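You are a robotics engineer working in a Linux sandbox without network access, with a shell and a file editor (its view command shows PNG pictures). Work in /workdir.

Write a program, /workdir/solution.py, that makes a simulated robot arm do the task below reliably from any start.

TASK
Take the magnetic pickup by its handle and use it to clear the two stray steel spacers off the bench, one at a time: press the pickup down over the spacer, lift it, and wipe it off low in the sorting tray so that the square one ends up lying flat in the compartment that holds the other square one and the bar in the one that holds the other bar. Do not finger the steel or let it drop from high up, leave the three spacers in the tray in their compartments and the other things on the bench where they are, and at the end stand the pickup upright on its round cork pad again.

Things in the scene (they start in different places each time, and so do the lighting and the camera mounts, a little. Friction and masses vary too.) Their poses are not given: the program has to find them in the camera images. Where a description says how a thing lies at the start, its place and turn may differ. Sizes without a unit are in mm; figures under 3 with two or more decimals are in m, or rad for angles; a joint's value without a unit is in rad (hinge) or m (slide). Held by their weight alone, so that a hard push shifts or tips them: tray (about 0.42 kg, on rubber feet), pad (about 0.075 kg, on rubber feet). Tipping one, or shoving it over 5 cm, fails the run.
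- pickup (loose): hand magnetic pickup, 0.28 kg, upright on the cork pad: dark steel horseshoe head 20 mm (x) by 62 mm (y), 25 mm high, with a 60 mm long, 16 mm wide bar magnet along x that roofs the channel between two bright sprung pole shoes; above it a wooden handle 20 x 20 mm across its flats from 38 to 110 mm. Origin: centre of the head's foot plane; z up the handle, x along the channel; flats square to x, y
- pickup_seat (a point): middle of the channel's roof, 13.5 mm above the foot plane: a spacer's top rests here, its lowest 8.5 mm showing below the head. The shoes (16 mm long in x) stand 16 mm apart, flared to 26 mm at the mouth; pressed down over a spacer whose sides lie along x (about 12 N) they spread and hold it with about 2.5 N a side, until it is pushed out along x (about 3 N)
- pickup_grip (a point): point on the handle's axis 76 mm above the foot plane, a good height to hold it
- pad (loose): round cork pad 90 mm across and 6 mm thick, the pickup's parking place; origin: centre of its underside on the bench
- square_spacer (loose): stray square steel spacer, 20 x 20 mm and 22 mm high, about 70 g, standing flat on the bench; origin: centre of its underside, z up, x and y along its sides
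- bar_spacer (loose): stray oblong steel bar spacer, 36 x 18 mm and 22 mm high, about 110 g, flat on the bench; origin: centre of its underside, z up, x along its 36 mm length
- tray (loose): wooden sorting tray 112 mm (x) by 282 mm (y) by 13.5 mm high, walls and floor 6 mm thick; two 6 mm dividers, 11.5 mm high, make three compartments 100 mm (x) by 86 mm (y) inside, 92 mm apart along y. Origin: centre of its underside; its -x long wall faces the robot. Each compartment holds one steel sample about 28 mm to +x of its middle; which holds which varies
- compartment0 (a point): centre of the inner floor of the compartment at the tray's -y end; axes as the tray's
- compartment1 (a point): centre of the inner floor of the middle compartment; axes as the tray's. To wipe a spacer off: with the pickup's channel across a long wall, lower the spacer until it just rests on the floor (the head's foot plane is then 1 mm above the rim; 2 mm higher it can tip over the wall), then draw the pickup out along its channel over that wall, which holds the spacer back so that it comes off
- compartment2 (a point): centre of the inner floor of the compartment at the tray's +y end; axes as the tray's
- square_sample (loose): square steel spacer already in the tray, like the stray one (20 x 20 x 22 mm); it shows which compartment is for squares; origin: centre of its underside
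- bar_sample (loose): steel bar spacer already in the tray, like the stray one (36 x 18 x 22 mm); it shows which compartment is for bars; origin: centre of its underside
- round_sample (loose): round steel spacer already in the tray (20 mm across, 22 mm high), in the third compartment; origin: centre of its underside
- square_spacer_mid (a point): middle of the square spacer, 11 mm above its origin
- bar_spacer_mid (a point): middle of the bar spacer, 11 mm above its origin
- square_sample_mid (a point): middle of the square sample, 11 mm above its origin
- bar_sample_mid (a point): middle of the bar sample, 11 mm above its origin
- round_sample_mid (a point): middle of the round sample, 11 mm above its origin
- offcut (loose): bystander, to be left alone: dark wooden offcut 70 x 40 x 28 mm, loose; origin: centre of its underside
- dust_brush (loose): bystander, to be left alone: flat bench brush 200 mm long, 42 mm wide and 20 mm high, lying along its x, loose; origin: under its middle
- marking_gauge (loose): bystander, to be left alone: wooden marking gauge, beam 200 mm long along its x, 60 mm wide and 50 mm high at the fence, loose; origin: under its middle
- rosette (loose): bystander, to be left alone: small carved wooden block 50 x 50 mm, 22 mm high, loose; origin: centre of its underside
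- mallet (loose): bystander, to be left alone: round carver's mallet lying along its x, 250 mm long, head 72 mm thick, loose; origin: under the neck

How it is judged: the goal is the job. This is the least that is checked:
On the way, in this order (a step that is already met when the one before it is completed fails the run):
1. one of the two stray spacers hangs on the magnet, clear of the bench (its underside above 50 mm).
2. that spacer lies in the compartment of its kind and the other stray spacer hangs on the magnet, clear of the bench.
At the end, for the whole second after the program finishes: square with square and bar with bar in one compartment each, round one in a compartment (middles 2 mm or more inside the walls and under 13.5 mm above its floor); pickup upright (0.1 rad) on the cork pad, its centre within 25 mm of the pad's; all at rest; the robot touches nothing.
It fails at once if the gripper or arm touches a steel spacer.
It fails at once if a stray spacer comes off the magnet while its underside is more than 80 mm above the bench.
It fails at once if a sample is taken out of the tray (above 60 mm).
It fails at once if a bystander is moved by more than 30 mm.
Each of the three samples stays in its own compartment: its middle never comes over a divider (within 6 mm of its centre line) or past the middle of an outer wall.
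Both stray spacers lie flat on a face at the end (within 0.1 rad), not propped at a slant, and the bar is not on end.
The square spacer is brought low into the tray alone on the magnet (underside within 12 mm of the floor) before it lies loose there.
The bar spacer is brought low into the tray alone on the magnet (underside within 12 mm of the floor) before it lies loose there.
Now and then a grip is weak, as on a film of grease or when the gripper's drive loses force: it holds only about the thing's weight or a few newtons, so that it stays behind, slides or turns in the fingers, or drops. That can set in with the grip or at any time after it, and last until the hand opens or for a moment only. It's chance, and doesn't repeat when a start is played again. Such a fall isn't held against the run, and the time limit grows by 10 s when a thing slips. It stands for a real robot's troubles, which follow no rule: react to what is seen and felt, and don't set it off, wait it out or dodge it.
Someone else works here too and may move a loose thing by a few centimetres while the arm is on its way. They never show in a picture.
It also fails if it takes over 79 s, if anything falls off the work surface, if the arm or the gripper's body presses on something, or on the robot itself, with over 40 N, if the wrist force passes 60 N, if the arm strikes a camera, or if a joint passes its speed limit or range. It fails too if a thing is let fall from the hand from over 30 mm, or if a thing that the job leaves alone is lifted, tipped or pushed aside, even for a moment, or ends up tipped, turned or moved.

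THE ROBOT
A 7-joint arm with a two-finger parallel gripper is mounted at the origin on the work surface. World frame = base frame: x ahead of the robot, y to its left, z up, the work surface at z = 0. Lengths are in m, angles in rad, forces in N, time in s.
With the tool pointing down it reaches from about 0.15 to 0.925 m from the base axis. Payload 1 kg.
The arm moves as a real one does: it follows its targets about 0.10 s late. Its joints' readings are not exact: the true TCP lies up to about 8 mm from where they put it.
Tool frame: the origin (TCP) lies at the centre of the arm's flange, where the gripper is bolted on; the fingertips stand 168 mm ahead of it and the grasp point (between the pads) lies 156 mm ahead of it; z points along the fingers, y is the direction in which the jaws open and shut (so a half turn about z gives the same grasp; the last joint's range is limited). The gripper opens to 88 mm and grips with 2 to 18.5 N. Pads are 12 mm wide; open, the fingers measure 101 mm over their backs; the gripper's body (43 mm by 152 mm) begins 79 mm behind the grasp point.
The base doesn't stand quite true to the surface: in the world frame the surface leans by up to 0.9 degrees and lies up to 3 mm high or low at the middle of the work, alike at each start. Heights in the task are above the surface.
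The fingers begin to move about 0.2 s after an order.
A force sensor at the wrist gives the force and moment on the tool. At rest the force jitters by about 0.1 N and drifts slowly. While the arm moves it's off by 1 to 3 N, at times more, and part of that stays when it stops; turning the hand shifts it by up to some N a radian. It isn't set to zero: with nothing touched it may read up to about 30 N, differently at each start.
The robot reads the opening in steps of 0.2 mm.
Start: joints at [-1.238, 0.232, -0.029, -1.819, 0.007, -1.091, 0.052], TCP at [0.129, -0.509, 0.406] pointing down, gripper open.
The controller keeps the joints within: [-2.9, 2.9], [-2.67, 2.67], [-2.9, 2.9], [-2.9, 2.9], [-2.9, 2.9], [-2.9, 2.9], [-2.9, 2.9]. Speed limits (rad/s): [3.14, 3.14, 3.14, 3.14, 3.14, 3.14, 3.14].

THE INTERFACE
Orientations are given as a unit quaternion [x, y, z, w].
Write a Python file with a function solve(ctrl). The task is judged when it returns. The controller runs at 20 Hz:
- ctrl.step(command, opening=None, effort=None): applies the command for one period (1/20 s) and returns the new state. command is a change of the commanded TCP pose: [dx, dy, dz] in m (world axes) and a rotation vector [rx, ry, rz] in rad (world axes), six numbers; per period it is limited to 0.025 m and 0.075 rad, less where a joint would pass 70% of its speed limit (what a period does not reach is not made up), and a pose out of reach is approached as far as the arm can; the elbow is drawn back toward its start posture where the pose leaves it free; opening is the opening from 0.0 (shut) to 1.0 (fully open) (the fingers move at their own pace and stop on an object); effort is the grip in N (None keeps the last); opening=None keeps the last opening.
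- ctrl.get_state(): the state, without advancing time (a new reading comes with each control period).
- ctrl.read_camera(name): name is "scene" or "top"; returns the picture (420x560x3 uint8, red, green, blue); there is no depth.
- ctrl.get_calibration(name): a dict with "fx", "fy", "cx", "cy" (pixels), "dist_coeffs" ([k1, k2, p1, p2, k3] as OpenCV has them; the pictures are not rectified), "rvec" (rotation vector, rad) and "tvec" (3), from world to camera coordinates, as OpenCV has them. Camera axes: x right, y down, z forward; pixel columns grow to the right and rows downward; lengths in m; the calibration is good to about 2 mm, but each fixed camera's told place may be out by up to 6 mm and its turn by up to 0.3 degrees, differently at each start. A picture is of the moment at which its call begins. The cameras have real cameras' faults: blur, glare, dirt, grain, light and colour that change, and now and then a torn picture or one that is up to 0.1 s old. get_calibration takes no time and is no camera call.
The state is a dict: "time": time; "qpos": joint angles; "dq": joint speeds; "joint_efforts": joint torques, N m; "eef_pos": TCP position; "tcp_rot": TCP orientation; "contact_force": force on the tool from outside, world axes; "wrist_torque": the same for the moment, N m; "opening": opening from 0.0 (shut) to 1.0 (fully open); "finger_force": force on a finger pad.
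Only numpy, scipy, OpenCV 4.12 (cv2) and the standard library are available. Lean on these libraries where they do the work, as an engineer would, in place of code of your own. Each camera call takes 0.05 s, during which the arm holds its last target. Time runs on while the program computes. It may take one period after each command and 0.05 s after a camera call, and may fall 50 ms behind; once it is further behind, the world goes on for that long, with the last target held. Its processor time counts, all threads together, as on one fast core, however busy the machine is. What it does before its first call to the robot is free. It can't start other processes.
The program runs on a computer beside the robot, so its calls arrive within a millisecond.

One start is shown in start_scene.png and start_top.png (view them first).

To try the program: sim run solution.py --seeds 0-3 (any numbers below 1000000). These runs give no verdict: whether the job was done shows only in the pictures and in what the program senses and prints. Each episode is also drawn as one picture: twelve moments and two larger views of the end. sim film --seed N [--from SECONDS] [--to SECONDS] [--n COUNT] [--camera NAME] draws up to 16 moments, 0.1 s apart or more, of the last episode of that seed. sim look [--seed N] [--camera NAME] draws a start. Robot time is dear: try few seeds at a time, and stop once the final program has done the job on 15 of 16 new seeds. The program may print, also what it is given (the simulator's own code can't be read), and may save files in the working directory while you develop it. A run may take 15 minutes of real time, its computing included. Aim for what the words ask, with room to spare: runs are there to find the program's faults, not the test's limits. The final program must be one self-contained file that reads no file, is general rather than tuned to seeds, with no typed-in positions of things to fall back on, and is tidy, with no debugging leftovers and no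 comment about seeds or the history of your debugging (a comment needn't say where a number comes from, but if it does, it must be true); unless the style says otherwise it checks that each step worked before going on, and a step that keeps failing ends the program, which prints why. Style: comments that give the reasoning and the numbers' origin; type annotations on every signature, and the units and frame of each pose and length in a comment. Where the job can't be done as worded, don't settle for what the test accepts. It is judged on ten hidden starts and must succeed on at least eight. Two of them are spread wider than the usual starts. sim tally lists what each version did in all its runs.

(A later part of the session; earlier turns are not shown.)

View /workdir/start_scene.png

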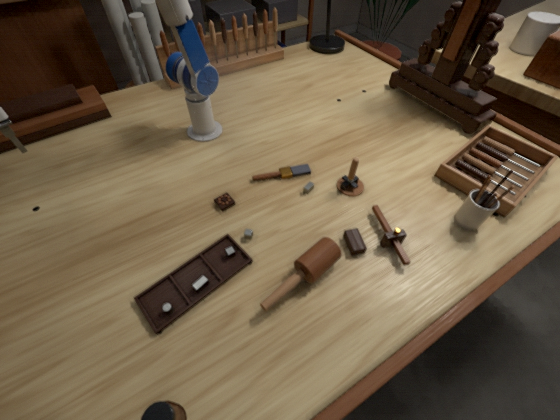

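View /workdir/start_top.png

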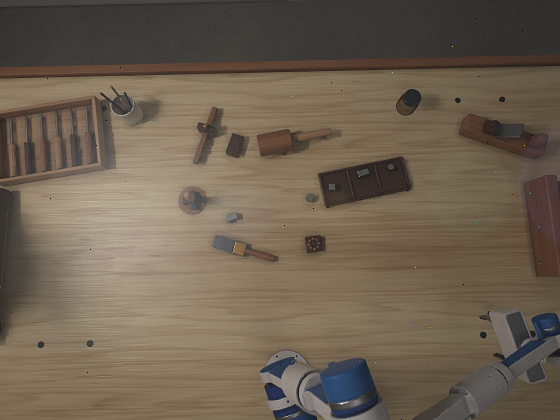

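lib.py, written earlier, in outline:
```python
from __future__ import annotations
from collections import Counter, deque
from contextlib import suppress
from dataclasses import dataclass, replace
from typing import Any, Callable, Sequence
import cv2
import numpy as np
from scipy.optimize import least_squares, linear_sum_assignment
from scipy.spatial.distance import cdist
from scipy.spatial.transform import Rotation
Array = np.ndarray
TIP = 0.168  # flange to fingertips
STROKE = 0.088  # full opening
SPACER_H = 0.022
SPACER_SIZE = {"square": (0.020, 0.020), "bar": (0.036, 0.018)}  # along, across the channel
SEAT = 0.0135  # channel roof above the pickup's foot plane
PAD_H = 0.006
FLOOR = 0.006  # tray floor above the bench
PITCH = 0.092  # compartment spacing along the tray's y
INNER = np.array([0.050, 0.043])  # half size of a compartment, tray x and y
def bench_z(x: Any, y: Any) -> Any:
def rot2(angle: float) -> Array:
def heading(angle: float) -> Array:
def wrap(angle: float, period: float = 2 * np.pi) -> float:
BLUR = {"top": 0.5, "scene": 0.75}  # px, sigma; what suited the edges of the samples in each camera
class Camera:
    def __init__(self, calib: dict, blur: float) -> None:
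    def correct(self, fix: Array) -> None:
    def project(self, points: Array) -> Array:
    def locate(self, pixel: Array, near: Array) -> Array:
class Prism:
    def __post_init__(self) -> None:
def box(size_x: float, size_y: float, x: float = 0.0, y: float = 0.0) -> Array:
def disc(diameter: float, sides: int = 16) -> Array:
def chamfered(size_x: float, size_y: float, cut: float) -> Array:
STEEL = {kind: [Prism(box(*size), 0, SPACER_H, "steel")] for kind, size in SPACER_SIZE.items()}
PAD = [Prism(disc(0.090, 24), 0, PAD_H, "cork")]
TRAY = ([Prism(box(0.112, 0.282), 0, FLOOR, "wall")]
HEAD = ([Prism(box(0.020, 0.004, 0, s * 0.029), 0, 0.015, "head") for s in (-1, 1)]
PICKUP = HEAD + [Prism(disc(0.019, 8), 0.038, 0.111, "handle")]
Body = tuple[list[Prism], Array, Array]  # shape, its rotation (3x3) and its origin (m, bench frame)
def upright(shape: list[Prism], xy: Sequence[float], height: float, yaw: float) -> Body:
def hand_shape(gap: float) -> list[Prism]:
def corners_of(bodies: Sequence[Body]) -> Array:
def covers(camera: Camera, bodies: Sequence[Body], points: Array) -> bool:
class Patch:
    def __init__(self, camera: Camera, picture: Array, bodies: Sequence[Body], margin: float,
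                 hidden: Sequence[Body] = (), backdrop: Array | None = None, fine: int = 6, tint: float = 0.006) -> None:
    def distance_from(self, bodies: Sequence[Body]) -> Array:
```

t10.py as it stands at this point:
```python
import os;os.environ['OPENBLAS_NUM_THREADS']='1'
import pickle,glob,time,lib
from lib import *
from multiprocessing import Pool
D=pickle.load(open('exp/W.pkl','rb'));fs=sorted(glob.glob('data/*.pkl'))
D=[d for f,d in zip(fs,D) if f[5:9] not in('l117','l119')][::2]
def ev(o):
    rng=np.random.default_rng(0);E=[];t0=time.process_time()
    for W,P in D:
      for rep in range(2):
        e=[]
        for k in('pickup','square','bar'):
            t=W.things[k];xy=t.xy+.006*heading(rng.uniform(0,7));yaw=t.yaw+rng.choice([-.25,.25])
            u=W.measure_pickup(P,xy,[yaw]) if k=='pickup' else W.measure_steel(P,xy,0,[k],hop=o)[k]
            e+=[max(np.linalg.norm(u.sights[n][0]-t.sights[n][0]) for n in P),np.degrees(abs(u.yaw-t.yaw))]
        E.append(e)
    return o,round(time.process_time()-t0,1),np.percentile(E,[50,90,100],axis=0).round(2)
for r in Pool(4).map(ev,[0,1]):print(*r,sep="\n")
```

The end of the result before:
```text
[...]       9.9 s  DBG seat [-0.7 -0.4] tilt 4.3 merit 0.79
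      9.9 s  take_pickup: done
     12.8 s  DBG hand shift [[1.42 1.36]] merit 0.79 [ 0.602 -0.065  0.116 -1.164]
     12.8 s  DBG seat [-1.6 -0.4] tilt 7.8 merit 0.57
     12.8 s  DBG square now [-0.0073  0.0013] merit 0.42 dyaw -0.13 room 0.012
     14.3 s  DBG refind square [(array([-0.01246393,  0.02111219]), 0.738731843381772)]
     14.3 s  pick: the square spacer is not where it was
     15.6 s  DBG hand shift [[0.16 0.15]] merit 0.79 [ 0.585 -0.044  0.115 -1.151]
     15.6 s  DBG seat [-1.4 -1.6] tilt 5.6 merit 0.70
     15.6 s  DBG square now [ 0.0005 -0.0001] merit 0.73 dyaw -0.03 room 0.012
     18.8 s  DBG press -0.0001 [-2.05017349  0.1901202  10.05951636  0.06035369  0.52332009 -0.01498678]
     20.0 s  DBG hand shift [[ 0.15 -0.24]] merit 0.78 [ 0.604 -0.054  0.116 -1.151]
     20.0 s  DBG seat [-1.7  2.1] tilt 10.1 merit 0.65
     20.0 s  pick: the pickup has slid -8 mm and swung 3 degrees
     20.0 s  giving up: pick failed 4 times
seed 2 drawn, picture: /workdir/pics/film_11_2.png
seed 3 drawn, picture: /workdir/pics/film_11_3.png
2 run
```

```bash
cd /workdir; python3 pl.py 30987 6 32; cp pics/pl.png pics/pl2.png; cp pics/cr.png pics/cr2.png; python3 pl.py 32301 6; python3 -c "
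import cv2,numpy as np
cv2.imwrite('pics/cr.png',np.vstack([cv2.imread('pics/cr.png'),cv2.imread('pics/cr2.png')[:900]]))"
```

View /workdir/pics/cr.png

View /workdir/pics/pl2.png

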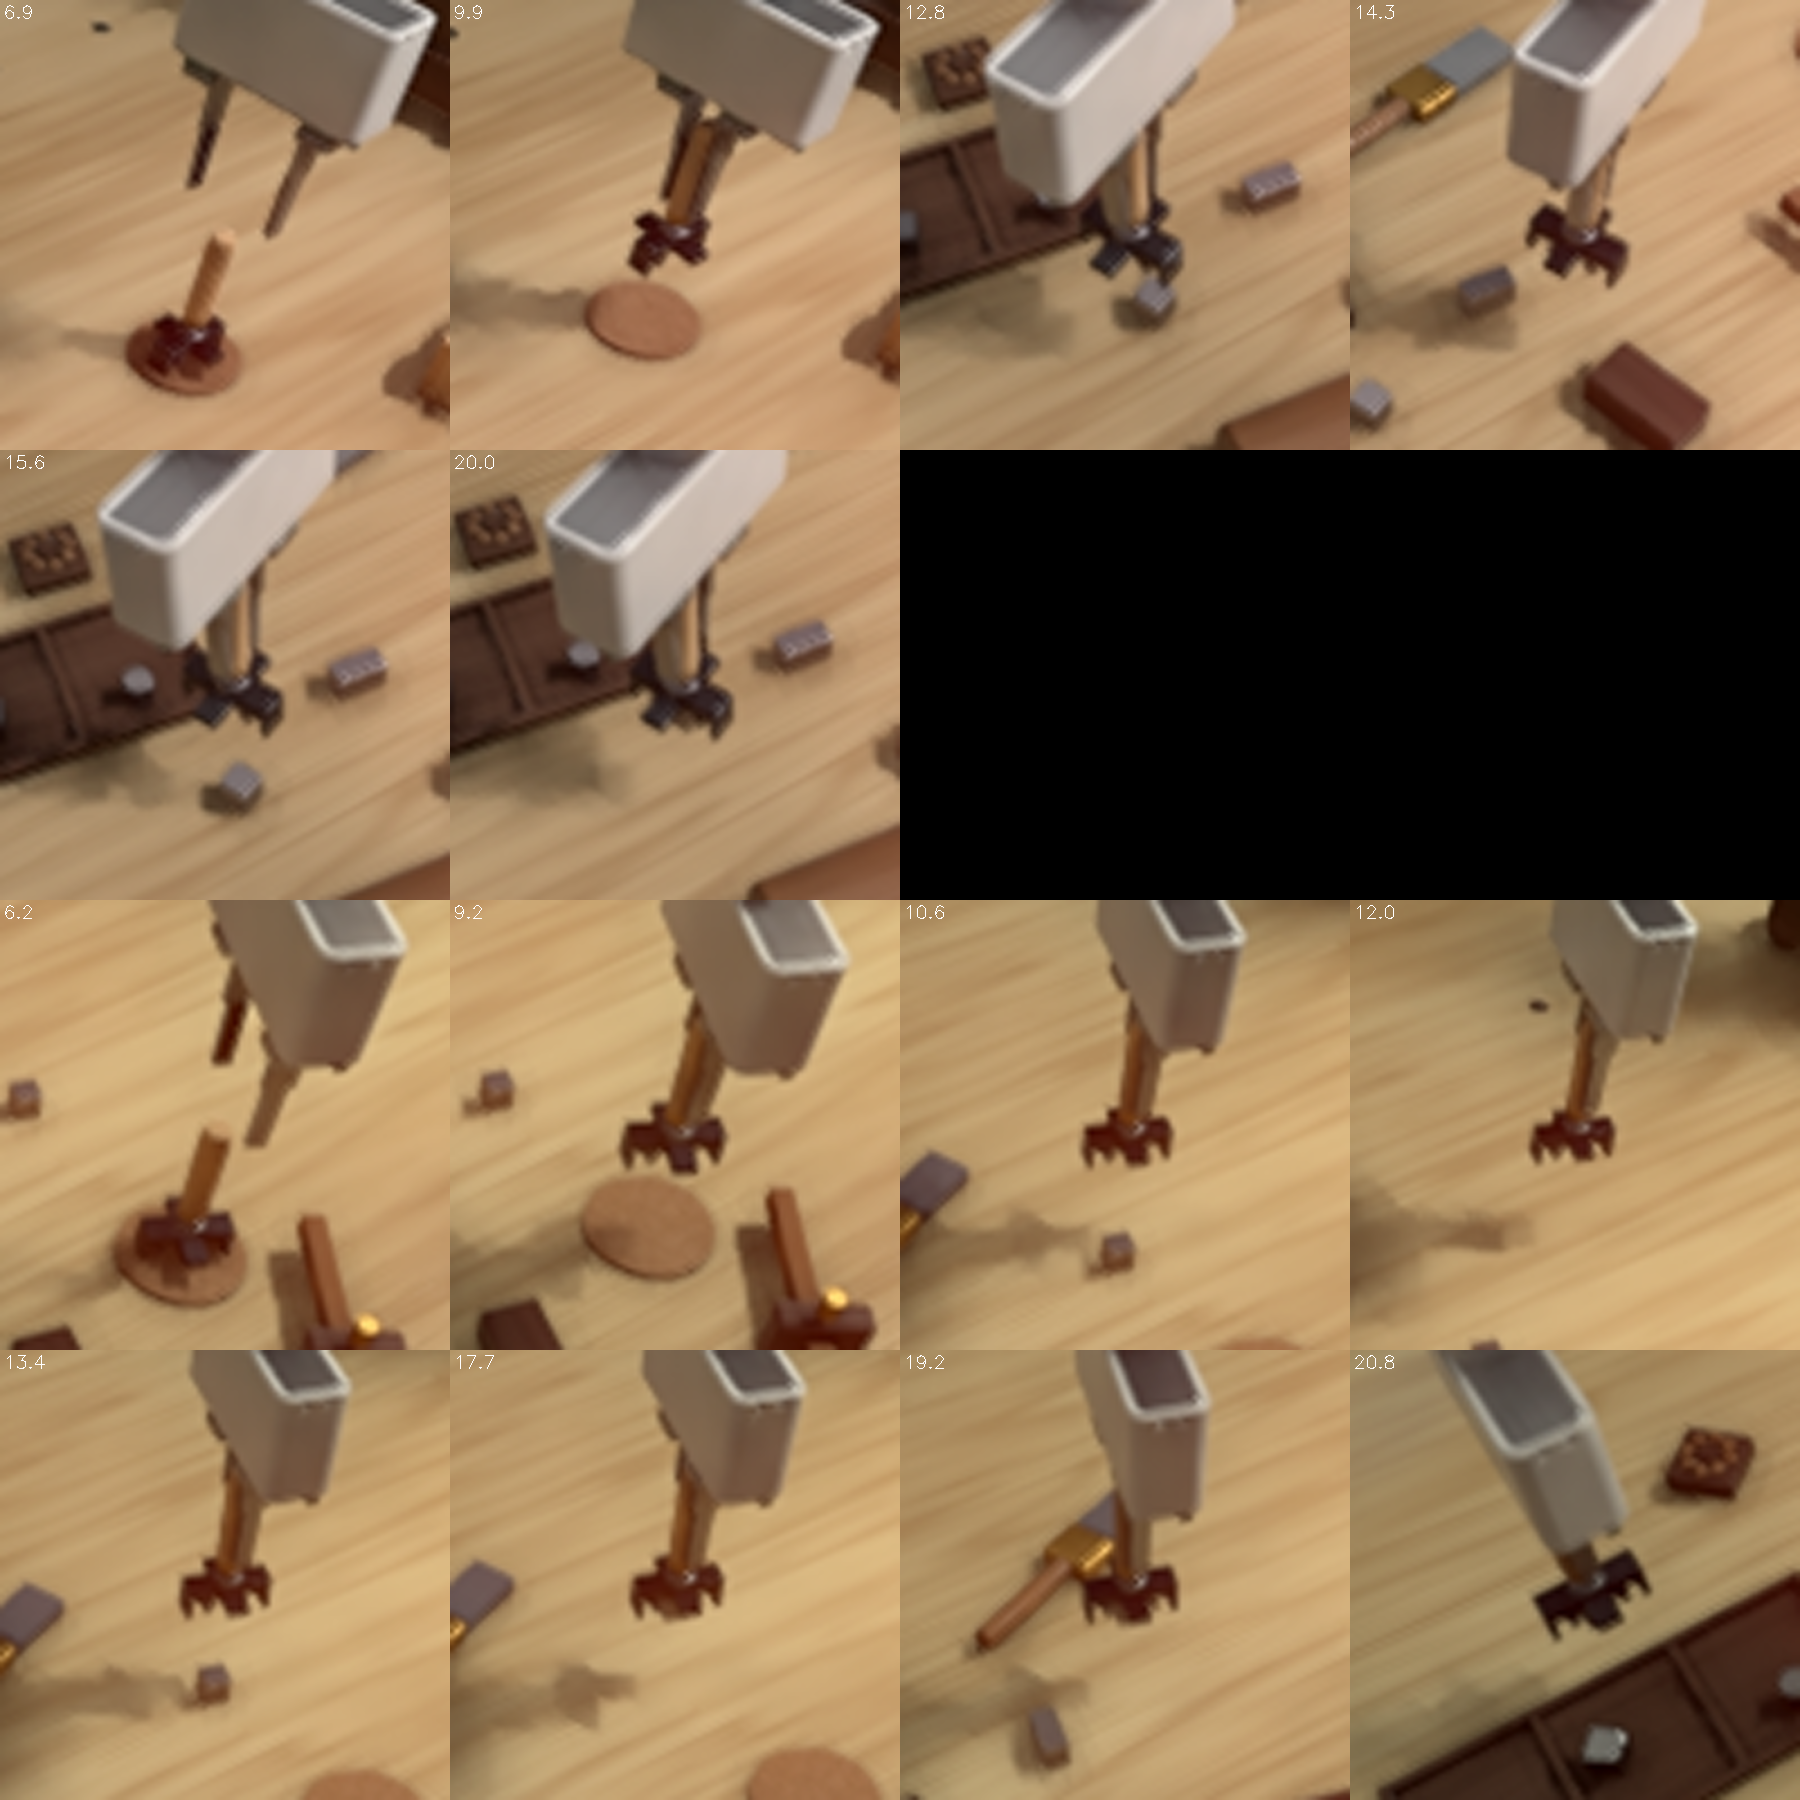

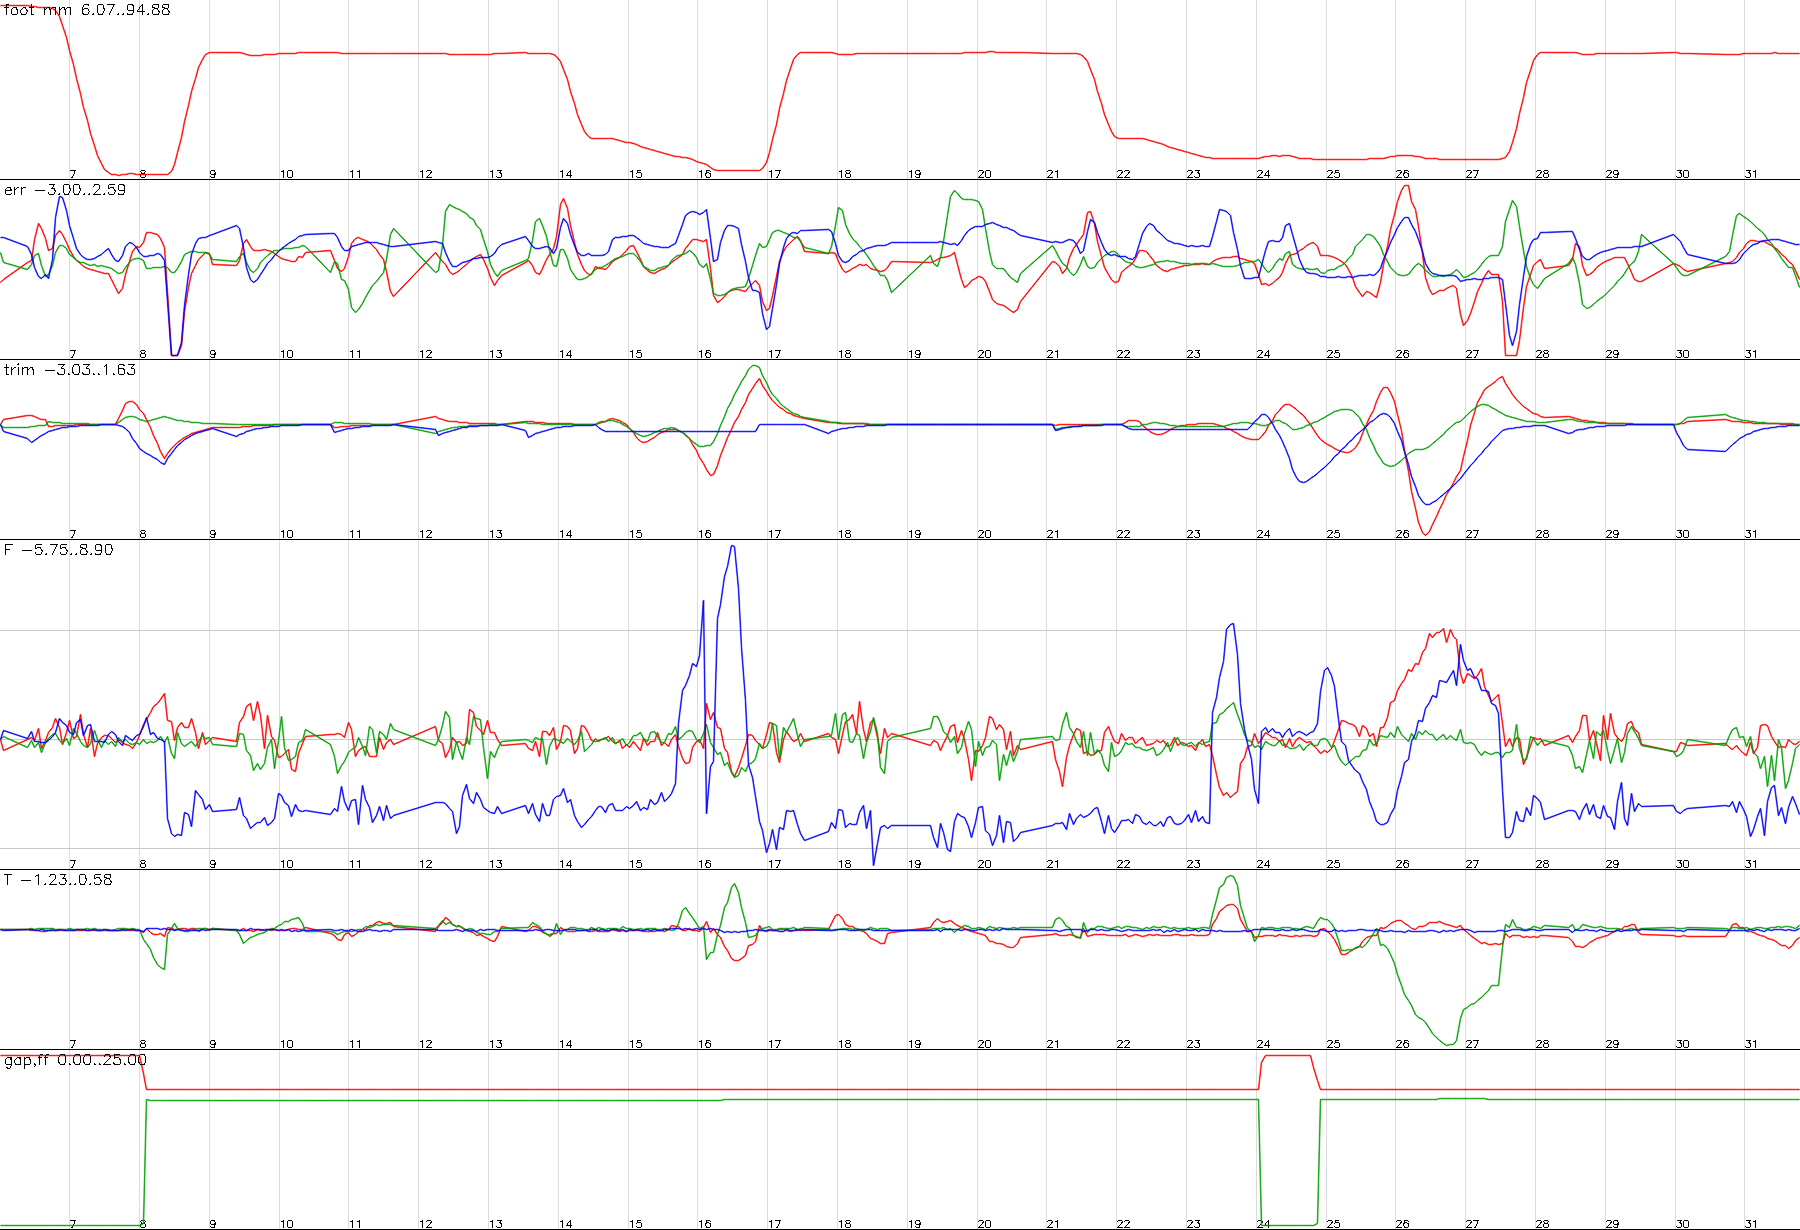

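```bash
cd /workdir; cat > t13.py <<'E'
import os;os.environ['OPENBLAS_NUM_THREADS']='1'
import pickle,glob
from lib import *
from multiprocessing import Pool
def hand(gap,bL,bw,cut,bl,bt,rim,wr,ft,fw,fw2,mid,ch,cw,cl,z0,fo,lowin):
    sh=[Prism(chamfered(bL,bw,cut),bl,bt,'body'),Prism(chamfered(bL-2*rim,bw-2*rim,cut/2),bt,bt+1e-4,'lid'),Prism(disc(wr,12),bt+1e-4,bt+.05,'wrist',bt+.002)]
    for s in(-1,1):
        sh+=[Prism(box(ft,fw,s*(gap/2+ft/2)),z0,mid,f'pad{s}'),Prism(box(ft,fw2,s*(gap/2+fo+ft/2)),mid,ch,'finger'),Prism(box(cl,cw,s*(gap/2+lowin+cl/2)),ch,bl,'finger')]
    return sh
kw=dict(bL=.15,bw=.041,cut=.005,bl=.1,bt=.168,rim=.004,wr=.036,ft=.006,fw=.01,fw2=.013,mid=.048,ch=.084,cw=.028,cl=.029,z0=.003,fo=.002,lowin=0)
S=[]
for f in sorted(glob.glob('exp/r*.pkl')):
    d=pickle.load(open(f,'rb'));cam=Camera(d['cal']['scene'],.75);bg=d['pics'][0][1]['scene'].astype(np.float32);n=0
    for s,P in d['pics'][1:]:
        if 'top' in P or n>8:continue
        n+=1;A=Arm.__new__(Arm);A.state=s;p=A.pose;im=P['scene'].astype(np.float32);held=A.gap<.025
        pk=[upright(PICKUP,p[:2],p[2]-HANG,p[3])] if held else []
        b=upright(hand(A.gap,**kw),p[:2],p[2],p[3])
        pa=Patch(cam,im,[b],8,backdrop=bg,fine=4,hidden=[upright([Prism(disc(.07,8),.195,.3,'w')],p[:2],p[2],0)]+([upright(HEAD,p[:2],p[2]-HANG,p[3])] if held else []))
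        sh=fit([pa],lambda _:[b]+pk,rounds=14).shifts
        hs=fit([Patch(cam,im,[upright(HEAD,p[:2],p[2]-HANG,p[3])],8,backdrop=bg)],lambda _:pk+[b],shifts=sh,rounds=10).shifts if held else None
        S.append((cam,pa,p,A.gap,pk,sh,hs,f,s['time']))
def one(a,kw):
    cam,pa,p,gap,pk,sh,hs=a[:7];b=upright(hand(gap,**kw),p[:2],p[2],p[3])
    return fit([pa],lambda _:[b]+pk,shifts=sh,rounds=3,lenience=1)
def ev(kw):return kw,round(np.mean([one(a,kw).cost for a in S]),1)
def rep(kw):
    o=[]
    for a in S:
        cam,pa,p,gap,pk,sh,hs=a[:7];b=upright(hand(gap,**kw),p[:2],p[2],p[3]);r=fit([pa],lambda _:[b]+pk,shifts=sh,rounds=9)
        if hs is not None:
            pt=np.r_[p[:2],p[2]-HANG];o.append(((cam.locate(cam.project(pt)+hs[0]-r.shifts[0],pt)-pt)[:2]@rot2(p[3])*1e3).round(1).tolist())
    print(o)
rep(kw);P=Pool(4)
for st in(.002,.001):
    for k in kw:
        kw=min(P.map(ev,[{**kw,k:round(kw[k]+j*st,4)} for j in(0,-1,1,2,-2) if k in('z0','fo','lowin') or kw[k]+j*st>.0005]),key=lambda r:r[1])[0]
    print(ev(kw));rep(kw)
E
time python3 t13.py
```

```text
[[2.0, -4.3], [4.7, 2.8], [4.2, 2.2], [6.2, 2.3], [6.3, 2.9], [-3.4, -2.5], [-3.3, -1.9], [-6.8, 1.0], [-0.9, -0.1], [-2.3, -3.0], [-2.7, -2.6], [-2.2, -2.9], [-2.0, -3.2], [-3.2, -0.7], [-3.4, -0.7], [-2.5, -1.2], [2.4, -6.1], [-1.5, 1.8], [0.0, 0.0], [-1.7, 2.3]]
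({'bL': 0.15, 'bw': 0.041, 'cut': 0.005, 'bl': 0.1, 'bt': 0.168, 'rim': 0.004, 'wr': 0.038, 'ft': 0.006, 'fw': 0.008, 'fw2': 0.015, 'mid': 0.052, 'ch': 0.082, 'cw': 0.03, 'cl': 0.027, 'z0': 0.005, 'fo': 0.004, 'lowin': 0.002}, np.float64(3316.4))
[[1.4, -3.4], [4.4, 2.9], [3.5, 2.2], [6.5, 2.4], [6.2, 2.8], [-3.2, -2.4], [-2.8, -1.9], [-6.7, 1.0], [-1.0, -0.0], [-2.6, -3.0], [-2.5, -2.7], [-2.2, -2.9], [-1.8, -3.3], [-3.1, -0.7], [-3.4, -0.8], [-2.5, -1.2], [2.4, -5.9], [-1.6, 1.9], [0.0, 0.0], [-1.8, 2.3]]
({'bL': 0.149, 'bw': 0.041, 'cut': 0.005, 'bl': 0.099, 'bt': 0.168, 'rim': 0.004, 'wr': 0.038, 'ft': 0.005, 'fw': 0.008, 'fw2': 0.017, 'mid': 0.05, 'ch': 0.082, 'cw': 0.031, 'cl': 0.027, 'z0': 0.003, 'fo': 0.004, 'lowin': 0.002}, np.float64(3265.9))
[[1.4, -2.9], [4.5, 2.9], [3.8, 2.3], [7.0, 2.3], [6.7, 2.8], [-3.4, -2.1], [-3.1, -1.7], [-6.6, 0.9], [-1.3, -0.4], [-2.6, -3.0], [-2.9, -2.6], [-2.6, -2.8], [-2.6, -3.3], [-3.5, -0.7], [-4.0, -0.7], [-3.0, -1.1], [2.7, -6.3], [-1.9, 2.2], [-0.3, 0.5], [-1.8, 2.7]]

real	1m7.174s
user	2m8.173s
sys	0m0.590s
```

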